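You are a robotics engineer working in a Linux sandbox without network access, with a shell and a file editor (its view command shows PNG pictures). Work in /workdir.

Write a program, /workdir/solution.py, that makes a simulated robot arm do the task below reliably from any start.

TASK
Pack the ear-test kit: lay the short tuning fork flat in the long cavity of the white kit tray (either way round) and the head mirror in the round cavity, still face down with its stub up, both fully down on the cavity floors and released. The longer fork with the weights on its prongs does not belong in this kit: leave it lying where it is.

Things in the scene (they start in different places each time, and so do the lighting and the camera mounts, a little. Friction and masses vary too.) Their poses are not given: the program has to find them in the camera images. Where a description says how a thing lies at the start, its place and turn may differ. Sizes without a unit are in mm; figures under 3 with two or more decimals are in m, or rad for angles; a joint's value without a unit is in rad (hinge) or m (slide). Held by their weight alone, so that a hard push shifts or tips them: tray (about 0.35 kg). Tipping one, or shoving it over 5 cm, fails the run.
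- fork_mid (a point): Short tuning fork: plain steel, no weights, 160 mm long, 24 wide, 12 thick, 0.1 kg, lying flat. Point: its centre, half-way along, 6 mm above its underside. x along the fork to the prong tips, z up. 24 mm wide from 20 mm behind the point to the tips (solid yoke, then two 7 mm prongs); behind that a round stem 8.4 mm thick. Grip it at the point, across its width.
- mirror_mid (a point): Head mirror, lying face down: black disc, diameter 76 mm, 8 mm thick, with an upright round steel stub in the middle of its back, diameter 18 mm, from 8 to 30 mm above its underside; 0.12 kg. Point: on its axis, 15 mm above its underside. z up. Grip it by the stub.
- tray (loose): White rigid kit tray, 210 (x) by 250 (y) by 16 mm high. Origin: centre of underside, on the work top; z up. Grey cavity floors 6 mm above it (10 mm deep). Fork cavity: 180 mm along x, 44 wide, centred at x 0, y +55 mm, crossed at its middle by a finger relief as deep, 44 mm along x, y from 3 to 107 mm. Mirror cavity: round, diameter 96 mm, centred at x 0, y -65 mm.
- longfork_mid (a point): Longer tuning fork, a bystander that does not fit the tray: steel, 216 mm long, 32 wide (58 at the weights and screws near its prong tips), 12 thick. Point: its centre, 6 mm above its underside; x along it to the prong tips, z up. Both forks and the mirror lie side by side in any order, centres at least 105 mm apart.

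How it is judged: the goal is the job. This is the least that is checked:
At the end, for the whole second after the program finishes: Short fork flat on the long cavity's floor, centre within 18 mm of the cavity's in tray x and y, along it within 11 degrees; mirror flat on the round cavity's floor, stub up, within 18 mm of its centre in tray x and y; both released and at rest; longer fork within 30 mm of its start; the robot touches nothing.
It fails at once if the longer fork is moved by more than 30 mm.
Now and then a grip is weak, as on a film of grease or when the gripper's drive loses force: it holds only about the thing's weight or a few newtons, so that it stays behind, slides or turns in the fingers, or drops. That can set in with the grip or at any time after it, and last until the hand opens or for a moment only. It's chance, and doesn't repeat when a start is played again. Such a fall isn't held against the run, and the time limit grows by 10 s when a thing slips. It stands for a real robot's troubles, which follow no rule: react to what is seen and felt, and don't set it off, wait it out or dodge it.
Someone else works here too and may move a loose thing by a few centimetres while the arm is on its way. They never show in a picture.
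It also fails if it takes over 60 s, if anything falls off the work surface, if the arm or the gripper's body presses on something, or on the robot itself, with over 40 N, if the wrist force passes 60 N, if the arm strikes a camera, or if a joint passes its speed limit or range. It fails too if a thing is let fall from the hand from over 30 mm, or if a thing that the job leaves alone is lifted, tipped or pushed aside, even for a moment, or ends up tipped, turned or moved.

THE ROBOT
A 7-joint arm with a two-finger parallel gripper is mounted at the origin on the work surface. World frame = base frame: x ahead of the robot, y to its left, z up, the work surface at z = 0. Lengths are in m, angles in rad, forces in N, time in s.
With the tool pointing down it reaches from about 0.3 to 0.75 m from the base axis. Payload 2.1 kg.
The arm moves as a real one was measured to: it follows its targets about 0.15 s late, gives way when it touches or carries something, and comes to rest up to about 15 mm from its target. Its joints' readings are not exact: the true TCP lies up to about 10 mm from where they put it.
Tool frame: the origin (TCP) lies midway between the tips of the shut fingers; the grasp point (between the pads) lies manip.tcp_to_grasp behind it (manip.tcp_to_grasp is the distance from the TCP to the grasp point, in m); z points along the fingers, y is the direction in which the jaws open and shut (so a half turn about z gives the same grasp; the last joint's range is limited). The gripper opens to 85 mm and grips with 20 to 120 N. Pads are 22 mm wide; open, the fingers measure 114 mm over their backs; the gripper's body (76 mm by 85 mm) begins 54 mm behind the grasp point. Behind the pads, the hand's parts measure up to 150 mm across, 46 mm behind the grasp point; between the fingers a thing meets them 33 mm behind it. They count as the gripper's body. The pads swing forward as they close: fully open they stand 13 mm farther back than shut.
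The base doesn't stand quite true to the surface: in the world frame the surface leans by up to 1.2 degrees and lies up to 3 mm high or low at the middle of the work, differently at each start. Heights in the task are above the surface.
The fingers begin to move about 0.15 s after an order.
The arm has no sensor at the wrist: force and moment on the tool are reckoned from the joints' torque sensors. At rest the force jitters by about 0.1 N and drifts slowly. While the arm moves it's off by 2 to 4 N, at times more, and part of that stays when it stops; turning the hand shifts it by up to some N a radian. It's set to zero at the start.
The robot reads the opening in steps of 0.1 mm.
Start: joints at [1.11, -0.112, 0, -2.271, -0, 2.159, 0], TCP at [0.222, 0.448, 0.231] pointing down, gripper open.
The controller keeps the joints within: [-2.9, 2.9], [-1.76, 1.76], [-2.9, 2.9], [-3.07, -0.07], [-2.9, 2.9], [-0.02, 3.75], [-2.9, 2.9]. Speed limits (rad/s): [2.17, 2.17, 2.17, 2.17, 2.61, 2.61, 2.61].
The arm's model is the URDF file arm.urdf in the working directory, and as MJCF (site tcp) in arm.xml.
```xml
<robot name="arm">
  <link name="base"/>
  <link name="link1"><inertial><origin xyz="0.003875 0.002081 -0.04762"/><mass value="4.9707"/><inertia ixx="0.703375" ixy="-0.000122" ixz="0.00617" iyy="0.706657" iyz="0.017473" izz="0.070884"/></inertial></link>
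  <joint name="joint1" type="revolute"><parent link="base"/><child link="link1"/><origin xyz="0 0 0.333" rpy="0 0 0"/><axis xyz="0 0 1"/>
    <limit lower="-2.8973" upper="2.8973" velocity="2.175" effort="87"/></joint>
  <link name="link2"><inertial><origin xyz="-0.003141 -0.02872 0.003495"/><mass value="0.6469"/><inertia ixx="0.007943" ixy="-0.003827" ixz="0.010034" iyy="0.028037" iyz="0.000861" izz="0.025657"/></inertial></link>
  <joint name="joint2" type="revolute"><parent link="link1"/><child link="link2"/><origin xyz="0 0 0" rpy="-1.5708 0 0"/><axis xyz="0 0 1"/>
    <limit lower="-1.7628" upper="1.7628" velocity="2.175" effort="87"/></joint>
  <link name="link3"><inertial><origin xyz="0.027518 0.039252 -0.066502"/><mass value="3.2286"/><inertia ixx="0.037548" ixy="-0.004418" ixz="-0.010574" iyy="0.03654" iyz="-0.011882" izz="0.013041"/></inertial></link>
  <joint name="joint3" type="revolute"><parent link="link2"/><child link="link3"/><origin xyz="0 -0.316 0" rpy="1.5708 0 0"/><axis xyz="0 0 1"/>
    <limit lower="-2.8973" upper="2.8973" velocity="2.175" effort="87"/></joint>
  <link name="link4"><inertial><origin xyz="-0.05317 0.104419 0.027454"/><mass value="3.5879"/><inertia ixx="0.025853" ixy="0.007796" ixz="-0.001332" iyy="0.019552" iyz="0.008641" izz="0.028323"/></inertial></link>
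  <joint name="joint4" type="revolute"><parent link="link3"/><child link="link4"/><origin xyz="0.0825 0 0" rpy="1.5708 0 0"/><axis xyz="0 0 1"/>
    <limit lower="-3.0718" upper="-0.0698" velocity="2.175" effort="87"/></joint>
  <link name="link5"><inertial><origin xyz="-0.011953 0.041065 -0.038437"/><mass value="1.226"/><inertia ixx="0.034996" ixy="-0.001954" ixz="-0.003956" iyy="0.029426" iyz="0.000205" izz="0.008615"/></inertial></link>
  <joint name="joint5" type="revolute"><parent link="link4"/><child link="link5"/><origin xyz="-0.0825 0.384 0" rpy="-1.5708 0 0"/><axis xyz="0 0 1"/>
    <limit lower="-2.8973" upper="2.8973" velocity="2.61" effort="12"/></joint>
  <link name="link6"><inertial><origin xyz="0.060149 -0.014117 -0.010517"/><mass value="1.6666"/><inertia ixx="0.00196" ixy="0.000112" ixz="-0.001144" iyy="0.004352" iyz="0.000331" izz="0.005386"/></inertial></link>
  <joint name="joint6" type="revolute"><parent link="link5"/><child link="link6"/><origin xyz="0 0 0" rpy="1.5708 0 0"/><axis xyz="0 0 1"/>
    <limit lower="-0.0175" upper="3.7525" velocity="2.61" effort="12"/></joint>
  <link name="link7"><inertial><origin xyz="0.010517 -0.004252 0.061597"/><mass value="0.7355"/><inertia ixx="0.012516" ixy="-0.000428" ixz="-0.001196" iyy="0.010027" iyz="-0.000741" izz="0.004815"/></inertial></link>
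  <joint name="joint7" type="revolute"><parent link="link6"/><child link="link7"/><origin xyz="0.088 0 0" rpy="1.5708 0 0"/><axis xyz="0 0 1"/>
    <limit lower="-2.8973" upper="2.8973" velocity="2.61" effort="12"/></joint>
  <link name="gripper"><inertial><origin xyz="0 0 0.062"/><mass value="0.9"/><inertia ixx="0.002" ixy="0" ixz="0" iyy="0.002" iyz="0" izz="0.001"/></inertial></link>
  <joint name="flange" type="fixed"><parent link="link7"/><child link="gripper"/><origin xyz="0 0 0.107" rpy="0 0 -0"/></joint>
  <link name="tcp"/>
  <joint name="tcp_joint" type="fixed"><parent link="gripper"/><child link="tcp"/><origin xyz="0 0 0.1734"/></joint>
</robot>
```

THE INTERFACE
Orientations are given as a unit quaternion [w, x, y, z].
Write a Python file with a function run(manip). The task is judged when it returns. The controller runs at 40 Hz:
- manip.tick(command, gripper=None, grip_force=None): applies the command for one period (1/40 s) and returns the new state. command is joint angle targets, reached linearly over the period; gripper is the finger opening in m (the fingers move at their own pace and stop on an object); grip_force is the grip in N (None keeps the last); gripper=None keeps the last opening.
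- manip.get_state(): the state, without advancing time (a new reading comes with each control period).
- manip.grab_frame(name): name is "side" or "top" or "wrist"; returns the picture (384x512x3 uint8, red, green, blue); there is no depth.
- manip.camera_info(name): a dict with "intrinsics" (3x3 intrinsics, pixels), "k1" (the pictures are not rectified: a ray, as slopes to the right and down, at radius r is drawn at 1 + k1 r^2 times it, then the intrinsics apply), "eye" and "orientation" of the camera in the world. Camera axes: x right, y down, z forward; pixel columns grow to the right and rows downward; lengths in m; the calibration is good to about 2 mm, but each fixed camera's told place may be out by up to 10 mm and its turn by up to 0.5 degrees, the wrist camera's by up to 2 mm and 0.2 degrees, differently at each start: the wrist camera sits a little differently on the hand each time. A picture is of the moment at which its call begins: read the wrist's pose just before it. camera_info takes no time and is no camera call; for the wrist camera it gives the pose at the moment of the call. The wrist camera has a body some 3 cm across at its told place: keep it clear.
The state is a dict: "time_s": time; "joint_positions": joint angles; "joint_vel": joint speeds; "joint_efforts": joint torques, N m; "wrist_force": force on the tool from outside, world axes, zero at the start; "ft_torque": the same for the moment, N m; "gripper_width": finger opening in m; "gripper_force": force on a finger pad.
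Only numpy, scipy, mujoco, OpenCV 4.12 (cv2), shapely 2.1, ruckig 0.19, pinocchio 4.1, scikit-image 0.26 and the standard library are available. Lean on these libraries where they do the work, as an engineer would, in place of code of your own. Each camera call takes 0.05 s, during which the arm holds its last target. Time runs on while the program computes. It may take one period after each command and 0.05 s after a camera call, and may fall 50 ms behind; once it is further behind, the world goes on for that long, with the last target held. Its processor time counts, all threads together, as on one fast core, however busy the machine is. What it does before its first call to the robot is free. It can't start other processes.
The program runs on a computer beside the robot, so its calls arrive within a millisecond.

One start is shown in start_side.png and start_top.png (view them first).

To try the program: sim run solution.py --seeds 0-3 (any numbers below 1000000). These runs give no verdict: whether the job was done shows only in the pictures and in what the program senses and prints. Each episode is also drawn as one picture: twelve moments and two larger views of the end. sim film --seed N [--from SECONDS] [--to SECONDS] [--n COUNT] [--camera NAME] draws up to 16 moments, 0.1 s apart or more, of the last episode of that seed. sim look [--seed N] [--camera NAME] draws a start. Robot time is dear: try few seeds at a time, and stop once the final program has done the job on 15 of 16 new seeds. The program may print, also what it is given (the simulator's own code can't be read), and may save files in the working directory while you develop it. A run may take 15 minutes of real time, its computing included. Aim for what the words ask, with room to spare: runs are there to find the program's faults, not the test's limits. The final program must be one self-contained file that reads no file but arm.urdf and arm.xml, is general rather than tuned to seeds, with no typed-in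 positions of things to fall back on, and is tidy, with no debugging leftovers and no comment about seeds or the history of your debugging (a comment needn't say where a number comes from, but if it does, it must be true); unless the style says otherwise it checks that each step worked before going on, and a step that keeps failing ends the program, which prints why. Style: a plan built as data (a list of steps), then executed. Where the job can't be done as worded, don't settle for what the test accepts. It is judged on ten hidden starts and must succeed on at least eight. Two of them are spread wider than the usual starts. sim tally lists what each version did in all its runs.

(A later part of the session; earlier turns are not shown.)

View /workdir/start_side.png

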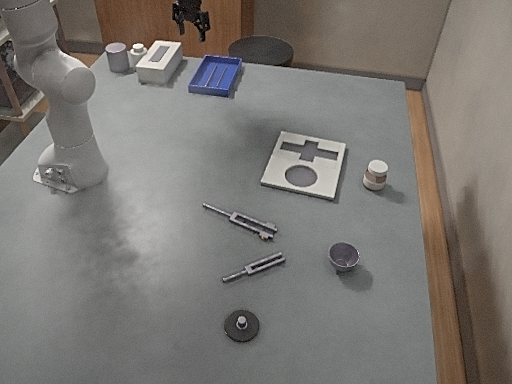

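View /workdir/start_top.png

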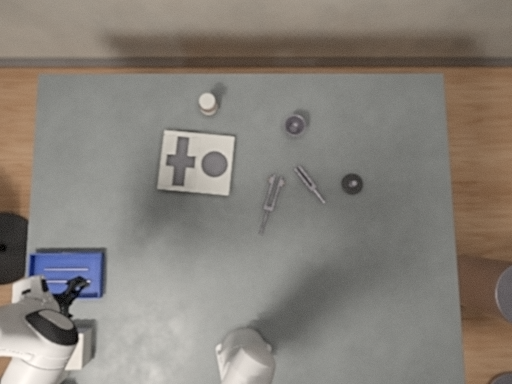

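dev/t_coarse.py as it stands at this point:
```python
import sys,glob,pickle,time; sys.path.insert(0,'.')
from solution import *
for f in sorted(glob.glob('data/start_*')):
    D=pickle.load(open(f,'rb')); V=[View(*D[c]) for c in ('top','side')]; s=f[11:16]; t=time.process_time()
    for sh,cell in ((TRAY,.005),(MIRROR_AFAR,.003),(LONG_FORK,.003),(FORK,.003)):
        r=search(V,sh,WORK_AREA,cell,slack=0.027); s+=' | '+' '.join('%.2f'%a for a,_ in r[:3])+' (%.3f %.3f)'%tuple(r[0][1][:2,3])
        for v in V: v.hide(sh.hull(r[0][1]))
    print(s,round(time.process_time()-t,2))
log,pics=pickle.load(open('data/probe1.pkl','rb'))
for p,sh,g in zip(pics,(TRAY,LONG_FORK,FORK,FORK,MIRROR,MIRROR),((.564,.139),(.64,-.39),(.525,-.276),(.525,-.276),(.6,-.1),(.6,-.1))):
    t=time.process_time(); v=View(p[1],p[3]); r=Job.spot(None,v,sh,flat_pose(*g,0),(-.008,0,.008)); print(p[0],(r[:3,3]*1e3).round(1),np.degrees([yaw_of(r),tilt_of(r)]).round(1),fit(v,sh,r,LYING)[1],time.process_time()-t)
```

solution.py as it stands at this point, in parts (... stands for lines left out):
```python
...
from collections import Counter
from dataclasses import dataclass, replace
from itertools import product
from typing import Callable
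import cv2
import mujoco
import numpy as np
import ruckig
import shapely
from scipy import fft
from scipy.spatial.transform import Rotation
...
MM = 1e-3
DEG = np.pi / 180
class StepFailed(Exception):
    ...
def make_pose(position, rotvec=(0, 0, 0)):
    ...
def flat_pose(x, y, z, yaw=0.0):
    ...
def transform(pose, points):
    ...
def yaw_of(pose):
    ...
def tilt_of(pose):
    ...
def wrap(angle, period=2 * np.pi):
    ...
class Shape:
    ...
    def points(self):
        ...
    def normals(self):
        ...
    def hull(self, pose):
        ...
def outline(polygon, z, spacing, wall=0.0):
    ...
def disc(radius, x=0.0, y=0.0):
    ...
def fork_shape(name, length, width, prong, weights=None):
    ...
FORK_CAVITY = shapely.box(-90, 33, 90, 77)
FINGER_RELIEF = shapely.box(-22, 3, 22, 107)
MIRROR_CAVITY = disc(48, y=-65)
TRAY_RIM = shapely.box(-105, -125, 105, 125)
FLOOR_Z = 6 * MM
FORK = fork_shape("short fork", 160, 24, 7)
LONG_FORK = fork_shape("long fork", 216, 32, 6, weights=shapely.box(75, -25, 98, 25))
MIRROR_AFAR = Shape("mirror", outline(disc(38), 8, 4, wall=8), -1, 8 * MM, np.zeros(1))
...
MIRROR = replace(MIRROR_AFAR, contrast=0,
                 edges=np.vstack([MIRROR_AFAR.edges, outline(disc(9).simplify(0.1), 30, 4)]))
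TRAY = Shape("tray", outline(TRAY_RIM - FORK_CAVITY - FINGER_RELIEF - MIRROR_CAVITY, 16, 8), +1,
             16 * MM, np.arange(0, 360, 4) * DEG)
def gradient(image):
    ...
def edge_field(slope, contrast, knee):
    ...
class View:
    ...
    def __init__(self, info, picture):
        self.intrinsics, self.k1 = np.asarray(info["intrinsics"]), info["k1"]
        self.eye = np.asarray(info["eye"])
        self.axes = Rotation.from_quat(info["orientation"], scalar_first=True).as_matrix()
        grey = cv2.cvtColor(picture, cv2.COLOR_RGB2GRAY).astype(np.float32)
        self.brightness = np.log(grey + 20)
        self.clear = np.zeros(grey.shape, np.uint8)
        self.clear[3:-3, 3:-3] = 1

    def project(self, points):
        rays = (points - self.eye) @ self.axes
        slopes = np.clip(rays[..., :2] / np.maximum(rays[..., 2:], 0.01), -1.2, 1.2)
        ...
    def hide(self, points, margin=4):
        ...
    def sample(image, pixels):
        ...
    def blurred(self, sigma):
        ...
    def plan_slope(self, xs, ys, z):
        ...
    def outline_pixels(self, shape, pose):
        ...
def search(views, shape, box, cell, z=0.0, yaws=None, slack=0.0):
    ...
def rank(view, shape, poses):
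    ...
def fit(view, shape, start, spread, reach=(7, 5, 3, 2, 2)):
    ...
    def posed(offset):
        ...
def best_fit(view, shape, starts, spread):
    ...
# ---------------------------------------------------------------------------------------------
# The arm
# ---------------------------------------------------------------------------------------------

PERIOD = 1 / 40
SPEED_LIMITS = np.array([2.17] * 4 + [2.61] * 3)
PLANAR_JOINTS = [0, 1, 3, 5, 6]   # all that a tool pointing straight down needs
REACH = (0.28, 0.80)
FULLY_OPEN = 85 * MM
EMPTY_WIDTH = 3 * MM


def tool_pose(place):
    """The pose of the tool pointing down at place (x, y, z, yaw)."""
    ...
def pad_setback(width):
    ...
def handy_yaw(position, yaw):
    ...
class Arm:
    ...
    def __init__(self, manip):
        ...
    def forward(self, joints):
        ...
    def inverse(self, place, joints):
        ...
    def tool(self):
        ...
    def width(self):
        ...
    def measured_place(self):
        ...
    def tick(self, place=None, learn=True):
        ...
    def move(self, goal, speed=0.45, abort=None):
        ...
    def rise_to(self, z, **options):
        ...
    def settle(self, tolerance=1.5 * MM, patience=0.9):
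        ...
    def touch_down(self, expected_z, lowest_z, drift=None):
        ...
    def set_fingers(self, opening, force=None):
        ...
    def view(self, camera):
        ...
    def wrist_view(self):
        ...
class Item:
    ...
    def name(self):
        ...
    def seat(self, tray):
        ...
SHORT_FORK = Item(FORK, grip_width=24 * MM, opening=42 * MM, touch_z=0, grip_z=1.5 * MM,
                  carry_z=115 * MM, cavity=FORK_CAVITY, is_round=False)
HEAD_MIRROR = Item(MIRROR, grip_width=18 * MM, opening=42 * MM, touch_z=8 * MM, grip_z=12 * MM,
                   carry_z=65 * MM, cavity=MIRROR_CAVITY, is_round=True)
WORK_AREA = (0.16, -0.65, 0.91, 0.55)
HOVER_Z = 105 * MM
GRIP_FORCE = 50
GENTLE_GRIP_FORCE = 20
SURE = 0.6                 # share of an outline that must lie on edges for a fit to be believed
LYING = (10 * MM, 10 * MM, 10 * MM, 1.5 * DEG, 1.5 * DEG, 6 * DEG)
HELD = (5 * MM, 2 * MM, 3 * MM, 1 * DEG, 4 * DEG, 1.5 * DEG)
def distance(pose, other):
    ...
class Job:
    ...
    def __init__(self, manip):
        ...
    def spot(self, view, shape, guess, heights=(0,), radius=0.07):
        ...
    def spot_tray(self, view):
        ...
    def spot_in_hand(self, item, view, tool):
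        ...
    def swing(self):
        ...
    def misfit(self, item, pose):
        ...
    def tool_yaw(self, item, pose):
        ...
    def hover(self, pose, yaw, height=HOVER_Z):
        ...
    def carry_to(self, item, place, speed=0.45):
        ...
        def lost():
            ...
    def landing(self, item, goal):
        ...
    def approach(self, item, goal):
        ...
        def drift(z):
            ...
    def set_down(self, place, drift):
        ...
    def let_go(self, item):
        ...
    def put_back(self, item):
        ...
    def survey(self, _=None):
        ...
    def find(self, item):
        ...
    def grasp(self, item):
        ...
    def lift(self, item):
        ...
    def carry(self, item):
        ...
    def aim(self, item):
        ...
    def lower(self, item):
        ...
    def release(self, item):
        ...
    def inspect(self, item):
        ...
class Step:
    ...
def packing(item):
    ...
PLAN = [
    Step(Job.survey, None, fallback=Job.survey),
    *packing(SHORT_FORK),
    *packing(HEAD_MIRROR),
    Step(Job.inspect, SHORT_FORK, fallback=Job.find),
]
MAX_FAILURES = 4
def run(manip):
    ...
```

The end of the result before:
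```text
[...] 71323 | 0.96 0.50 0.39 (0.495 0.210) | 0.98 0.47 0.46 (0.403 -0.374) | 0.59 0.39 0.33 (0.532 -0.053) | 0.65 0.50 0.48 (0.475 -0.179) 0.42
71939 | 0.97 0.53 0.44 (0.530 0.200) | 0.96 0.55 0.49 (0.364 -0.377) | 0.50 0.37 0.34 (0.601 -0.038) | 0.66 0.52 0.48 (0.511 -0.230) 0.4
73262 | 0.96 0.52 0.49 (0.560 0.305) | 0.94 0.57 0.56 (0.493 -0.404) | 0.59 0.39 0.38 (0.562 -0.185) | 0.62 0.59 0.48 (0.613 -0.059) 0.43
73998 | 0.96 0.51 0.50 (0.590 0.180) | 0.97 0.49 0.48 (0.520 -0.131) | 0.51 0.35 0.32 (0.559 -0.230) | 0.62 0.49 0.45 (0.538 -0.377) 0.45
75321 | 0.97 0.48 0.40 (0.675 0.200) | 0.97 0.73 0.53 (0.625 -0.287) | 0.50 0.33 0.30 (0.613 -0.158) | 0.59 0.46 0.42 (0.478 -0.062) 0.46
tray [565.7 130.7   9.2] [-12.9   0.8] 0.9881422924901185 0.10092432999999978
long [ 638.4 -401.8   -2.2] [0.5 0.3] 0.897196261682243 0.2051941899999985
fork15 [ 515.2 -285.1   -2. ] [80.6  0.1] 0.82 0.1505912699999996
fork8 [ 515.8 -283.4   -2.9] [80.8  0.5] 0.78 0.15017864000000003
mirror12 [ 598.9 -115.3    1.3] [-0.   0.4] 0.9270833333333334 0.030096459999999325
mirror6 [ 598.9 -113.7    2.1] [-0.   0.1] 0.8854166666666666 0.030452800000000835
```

```bash
cd /workdir; python - <<'E'
s=open('solution.py').read()
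s=s.replace('''        self.clear[3:-3, 3:-3] = 1
''','''        self.clear[3:-3, 3:-3] = 1
        # Nothing that is looked for has a strong colour.
        coloured = (np.ptp(cv2.blur(picture, (5, 5)), axis=2) > 25 + 0.25 * grey).astype(np.uint8)
        self.clear[cv2.dilate(coloured, None, iterations=3) > 0] = 0
''').replace('REACH = (0.28, 0.80)','REACH = (0.28, 0.77)')
open('solution.py','w').write(s)
E
python dev/t_coarse.py
cat > dev/wrap_tail.py <<'E'

# ---- development harness: records everything and traces the steps
import pickle as _pk, time as _tm
_run = run
_R = dict(ticks=[], frames=[], fits=[], ev=[])
class _Rec:
    def __init__(s, m): s.m = m; s.tcp_to_grasp = m.tcp_to_grasp; s.place=None
    def get_state(s): return s.m.get_state()
    def camera_info(s, n): s.info = s.m.camera_info(n); return s.info
    def grab_frame(s, n):
        st = s.m.get_state(); p = s.m.grab_frame(n); _R['frames'].append((n, s.info, st, p)); return p
    def tick(s, q, **k):
        st = s.m.tick(q, **k); _R['ticks'].append((_J[0].arm.place.copy(), np.array(q), st)); return st
_J = []
def _now(): return _J[0].arm.manip.get_state()['time_s']
_init = Job.__init__
def _i2(self, m): _J[:] = [self]; _init(self, m)
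Job.__init__ = _i2
_bf = best_fit
def best_fit(view, shape, starts, spread):
    pose, q = _bf(view, shape, starts, spread)
    _R['fits'].append((len(_R['frames']) - 1, shape.name, pose, q, view.outline_pixels(shape, pose)[0], spread is HELD, view.clear.copy()))
    if spread is HELD:
        h = np.linalg.inv(_J[0].arm.tool) @ pose
        print('   %.1f held %s q=%.2f' % (_now(), shape.name, q), (h[:3, 3] * 1e3).round(1), 'yaw %.1f swing %.1f' % (np.degrees(yaw_of(h)), np.degrees(np.arctan2(h[0, 2], -h[2, 2]))))
    else:
        extra = ''
        if shape.name != 'tray':
            rel = np.linalg.inv(_J[0].tray) @ pose
            if abs(rel[0, 3]) < .1 and abs(rel[1, 3]) < .12: extra = 'IN TRAY %s yaw %.1f' % (((rel[:3, 3] - [0, .055 if shape is FORK else -.065, .006]) * 1e3).round(1), np.degrees(wrap(yaw_of(rel), np.pi)))
        print('   %.1f seen %s q=%.2f' % (_now(), shape.name, q), (pose[:3, 3] * 1e3).round(1), 'yaw %.1f tilt %.1f' % (np.degrees(yaw_of(pose)), np.degrees(tilt_of(pose))), extra)
    return pose, q
_td = Arm.touch_down
def _t2(self, e, l, drift=None):
    t0 = _now(); r = _td(self, e, l, drift); print('   %.1f-%.1f touch %s dz=%.1f xyerr' % (t0, _now(), r[1], (r[0] - e) * 1e3), ((self.measured_place() - self.place)[:2] * 1e3).round(1)); return r
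Arm.touch_down = _t2
_sf = Arm.set_fingers
def _s2(self, o, f=None):
    t0 = _now(); err = ((self.measured_place() - self.place) * 1e3).round(1); _sf(self, o, f); print('   %.1f-%.1f fingers %.1f mm %.0f N err' % (t0, _now(), self.width * 1e3, self.state['gripper_force']), err)
Arm.set_fingers = _s2
def run(manip):
    np.set_printoptions(suppress=True)
    try: _run(_Rec(manip))
    finally:
        name = 'data/run_%d.pkl' % _tm.time(); _pk.dump(_R, open(name, 'wb')); print('saved', name, 'end %.1f' % _now())
E
cat > dev/go.sh <<'E'
#!/bin/bash
cd /workdir; cat solution.py dev/wrap_tail.py $2 > dev/traced.py; sim run dev/traced.py --seeds $1
E
chmod +x dev/go.sh
cat > dev/show.py <<'E'
import sys,pickle,cv2,numpy as np
R=pickle.load(open(sys.argv[1],'rb')); ims=[]
for k,(n,i,st,p) in enumerate(R['frames']):
    if n!='wrist': continue
    im=p[...,::-1].copy(); t='%.1f'%st['time_s']
    for f in R['fits']:
        if f[0]==k:
            t+=' %s %.2f'%(f[1],f[3]); e=cv2.Canny(f[6]*255,50,100); im[e>0]=(160,60,0)
            for x in f[4]: cv2.circle(im,tuple(np.round(x).astype(int)),1,(0,0,255) if f[5] else (0,200,0),-1)
    cv2.putText(im,t,(4,16),0,.5,(0,255,255),1); ims.append(im)
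if len(sys.argv)>2: ims=ims[int(sys.argv[2]):int(sys.argv[3])]
while len(ims)%4: ims.append(ims[0]*0)
cv2.imwrite('/tmp/r.png',np.vstack([np.hstack(ims[i:i+4]) for i in range(0,len(ims),4)]))
E
dev/go.sh 0; python dev/show.py $(ls data/run_* | tail -1)
```

View /tmp/r.png

```text
56617 | 0.96 0.53 0.50 (0.620 0.220) | 0.73 0.65 0.61 (0.595 -0.266) | 0.68 0.45 0.44 (0.490 -0.338) | 0.74 0.50 0.49 (0.505 0.001) 0.46
60764 | 0.95 0.48 0.46 (0.515 0.160) | 0.96 0.76 0.56 (0.625 -0.245) | 0.56 0.43 0.32 (0.508 -0.098) | 0.70 0.49 0.41 (0.466 -0.260) 0.43
62071 | 0.96 0.50 0.46 (0.565 0.145) | 0.94 0.71 0.61 (0.598 -0.104) | 0.67 0.41 0.37 (0.640 -0.386) | 0.74 0.52 0.38 (0.523 -0.272) 0.41
62560 | 0.96 0.50 0.47 (0.435 0.255) | 0.95 0.54 0.48 (0.547 -0.389) | 0.70 0.40 0.39 (0.571 -0.206) | 0.68 0.48 0.44 (0.445 0.001) 0.43
63143 | 0.97 0.50 0.50 (0.625 0.120) | 0.97 0.57 0.56 (0.613 -0.206) | 0.52 0.39 0.36 (0.409 -0.107) | 0.70 0.49 0.35 (0.634 -0.119) 0.44
64609 | 0.97 0.51 0.46 (0.435 0.150) | 0.97 0.63 0.61 (0.652 -0.278) | 0.48 0.44 0.37 (0.514 -0.065) | 0.72 0.53 0.36 (0.499 -0.320) 0.43
64610 | 0.96 0.51 0.39 (0.535 0.215) | 0.94 0.70 0.56 (0.616 -0.284) | 0.70 0.36 0.34 (0.652 -0.182) | 0.61 0.44 0.42 (0.433 -0.098) 0.47
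65216 | 0.97 0.50 0.39 (0.520 0.110) | 0.90 0.54 0.53 (0.640 -0.170) | 0.67 0.43 0.39 (0.571 -0.299) | 0.72 0.53 0.37 (0.472 -0.146) 0.49
68549 | 0.95 0.50 0.39 (0.615 0.110) | 0.98 0.77 0.72 (0.517 -0.152) | 0.49 0.37 0.32 (0.370 -0.086) | 0.64 0.48 0.36 (0.490 -0.419) 0.48
69045 | 0.96 0.52 0.49 (0.610 0.260) | 0.75 0.58 0.51 (0.379 -0.281) | 0.78 0.45 0.40 (0.463 -0.335) | 0.64 0.60 0.49 (0.478 -0.086) 0.46
69200 | 0.95 0.51 0.50 (0.550 0.145) | 0.72 0.72 0.56 (0.820 -0.062) | 0.65 0.38 0.36 (0.490 -0.455) | 0.64 0.47 0.40 (0.526 -0.296) 0.44
71323 | 0.96 0.50 0.39 (0.495 0.210) | 0.98 0.47 0.46 (0.403 -0.374) | 0.59 0.39 0.33 (0.532 -0.053) | 0.65 0.50 0.35 (0.475 -0.179) 0.43
71939 | 0.97 0.53 0.44 (0.530 0.200) | 0.96 0.55 0.49 (0.364 -0.377) | 0.50 0.37 0.34 (0.601 -0.038) | 0.66 0.48 0.34 (0.511 -0.230) 0.43
73262 | 0.96 0.52 0.49 (0.560 0.305) | 0.94 0.57 0.56 (0.493 -0.404) | 0.59 0.38 0.36 (0.562 -0.185) | 0.62 0.48 0.37 (0.613 -0.059) 0.44
73998 | 0.96 0.51 0.50 (0.590 0.180) | 0.97 0.49 0.48 (0.520 -0.131) | 0.51 0.35 0.31 (0.559 -0.230) | 0.62 0.49 0.39 (0.538 -0.377) 0.44
75321 | 0.97 0.48 0.40 (0.675 0.200) | 0.97 0.73 0.53 (0.625 -0.287) | 0.50 0.33 0.30 (0.613 -0.158) | 0.59 0.42 0.37 (0.478 -0.062) 0.45
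tray [565.7 130.7   9.2] [-12.9   0.8] 0.9881422924901185 0.11123624000000021
long [ 638.4 -401.8   -2.2] [0.5 0.3] 0.897196261682243 0.21170111999999897
fork15 [ 515.2 -285.1   -2. ] [80.6  0.1] 0.82 0.15955781999999985
fork8 [ 515.8 -283.4   -2.9] [80.8  0.5] 0.78 0.15643643000000118
mirror12 [ 598.9 -115.3    1.3] [-0.   0.4] 0.9270833333333334 0.03969263000000112
mirror6 [ 598.9 -113.7    2.1] [-0.   0.1] 0.8854166666666666 0.04187796999999982
seed 0: ran (48.9 s, 1.9 s of it while the program computed)
  peaks (forces smoothed over 0.04 s; joint_speed as a share of its limit): {'wrist_N': 10.56, 'joint_speed': 0.54}
  printed:
       3.3 seen short fork q=0.87 [ 517.  -281.5    3. ] yaw 80.9 tilt 0.4 
       4.5 seen short fork q=0.65 [ 516.3 -282.4   -1.6] yaw 80.4 tilt 0.0 
       4.7-6.0 touch True dz=4.5 xyerr [-0.1 -0.1]
       7.1-7.5 fingers 22.5 mm 53 N err [ 2.5 -1.5 -1.2  2.5]
       8.3 held short fork q=0.85 [-2.2  0.9  1.9] yaw 179.1 swing -1.0
       11.5 held short fork q=0.95 [-3.3  0.8  2.2] yaw -179.8 swing 3.9
       11.6 seen tray q=1.00 [566.4 132.4   9.3] yaw -12.7 tilt 0.3 
       12.8 held short fork q=0.92 [-2.5  0.7  2. ] yaw -179.9 swing 0.9
       12.9 seen tray q=0.77 [565.9 133.8   8.5] yaw -12.6 tilt 0.6 
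       13.2-14.6 touch True dz=-2.4 xyerr [0.6 0.1]
       14.6-15.0 fingers 42.0 mm 0 N err [0.6 0.1 0.  0.9]
       17.4 seen tray q=1.00 [565.3 133.1   9. ] yaw -12.9 tilt 0.7 
       17.5 seen short fork q=0.95 [577.7 186.6  11.1] yaw 168.7 tilt 0.2 IN TRAY [ 0.2 -0.1 -3.7] yaw 1.5
       18.7 seen mirror q=0.96 [ 600.5 -115.2   -0.6] yaw 0.0 tilt 0.2 
       19.9 seen mirror q=0.86 [ 598.5 -113.8    1.8] yaw -0.0 tilt 0.3 
       20.2-21.4 touch True dz=3.0 xyerr [-1.   0.2]
       22.5-23.0 fingers 16.0 mm 49 N err [ 4.2 -0.4 -1.2  1. ]
       23.7 held mirror q=0.92 [-2.4  0.6 12.3] yaw 0.1 swing 1.6
       26.2 held mirror q=0.97 [-2.3  0.8 12.7] yaw 0.1 swing 1.7
       26.3 seen tray q=1.00 [562.5 133.6   7.5] yaw -12.9 tilt 0.6 
       27.4 held mirror q=0.95 [-2.4  0.7 12.5] yaw 0.1 swing 1.8
       27.5 seen tray q=0.91 [562.2 134.4   7.8] yaw -12.8 tilt 0.4 
       27.6-29.1 touch True dz=-3.3 xyerr [-0.2 -0. ]
       29.1-29.5 fingers 42.0 mm 0 N err [-0.2 -0.   0.  -1.6]
       31.6 seen tray q=1.00 [564.9 133.4   8.9] yaw -12.8 tilt 0.7 
       31.6 seen mirror q=0.96 [550.8  68.1   9.3] yaw -0.0 tilt 0.2 IN TRAY [ 0.8 -1.8 -6. ] yaw 12.8
    31.5 s: inspect failed: the mirror is not flat on its cavity's floor
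       32.6 seen mirror q=0.93 [550.3  69.3   6.3] yaw 0.0 tilt 0.4 IN TRAY [-0.  -0.7 -9.1] yaw 12.8
       33.7 seen mirror q=0.57 [538.7  74.1   5.8] yaw 0.0 tilt 0.3 IN TRAY [-12.4   1.4  -9.4] yaw 12.9
    33.7 s: grasp failed: the mirror is no longer under the hand
       35.3 seen mirror q=0.94 [548.6  69.9   9.4] yaw -0.0 tilt 0.3 IN TRAY [-1.8 -0.6 -5.9] yaw 12.8
       36.4 seen mirror q=0.88 [548.3  69.7   8.7] yaw 0.0 tilt 0.6 IN TRAY [-2.  -0.8 -6.6] yaw 12.9
       36.6-37.8 touch True dz=3.7 xyerr [-1.8 -0.3]
       38.9-39.4 fingers 16.0 mm 49 N err [ 4.   0.5 -1.1 -0.1]
       40.1 held mirror q=0.87 [-2.4  0.7 12.4] yaw 0.0 swing 1.6
       41.6 held mirror q=1.00 [-3.   0.6 12.7] yaw 0.0 swing 0.5
       41.7 seen tray q=1.00 [562.4 133.8   7.6] yaw -12.7 tilt 0.5 
       42.8 held mirror q=0.85 [-2.2  0.8 13.4] yaw 0.0 swing 0.4
       42.9 seen tray q=0.89 [562.2 134.3   7.8] yaw -12.7 tilt 0.4 
       43.2-44.6 touch True dz=-3.9 xyerr [-1.4 -0. ]
       44.6-45.0 fingers 42.0 mm 0 N err [-1.4 -0.   0.   1.6]
       47.1 seen tray q=1.00 [564.9 133.4   8.9] yaw -12.8 tilt 0.7 
       47.1 seen mirror q=0.95 [550.6  68.3   9.5] yaw -0.0 tilt 0.3 IN TRAY [ 0.5 -1.7 -5.8] yaw 12.8
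       47.4 seen tray q=1.00 [565.3 133.2   9.1] yaw -12.8 tilt 0.7 
       47.5 seen short fork q=0.96 [577.8 186.8   9.3] yaw 168.6 tilt 0.1 IN TRAY [ 0.3  0.1 -5.5] yaw 1.5
    The short fork and the mirror were both seen lying in their cavities.
    saved data/run_1799219710.pkl end 47.6
seed 0 drawn, picture: /workdir/pics/film_20_0.png
1 run
```

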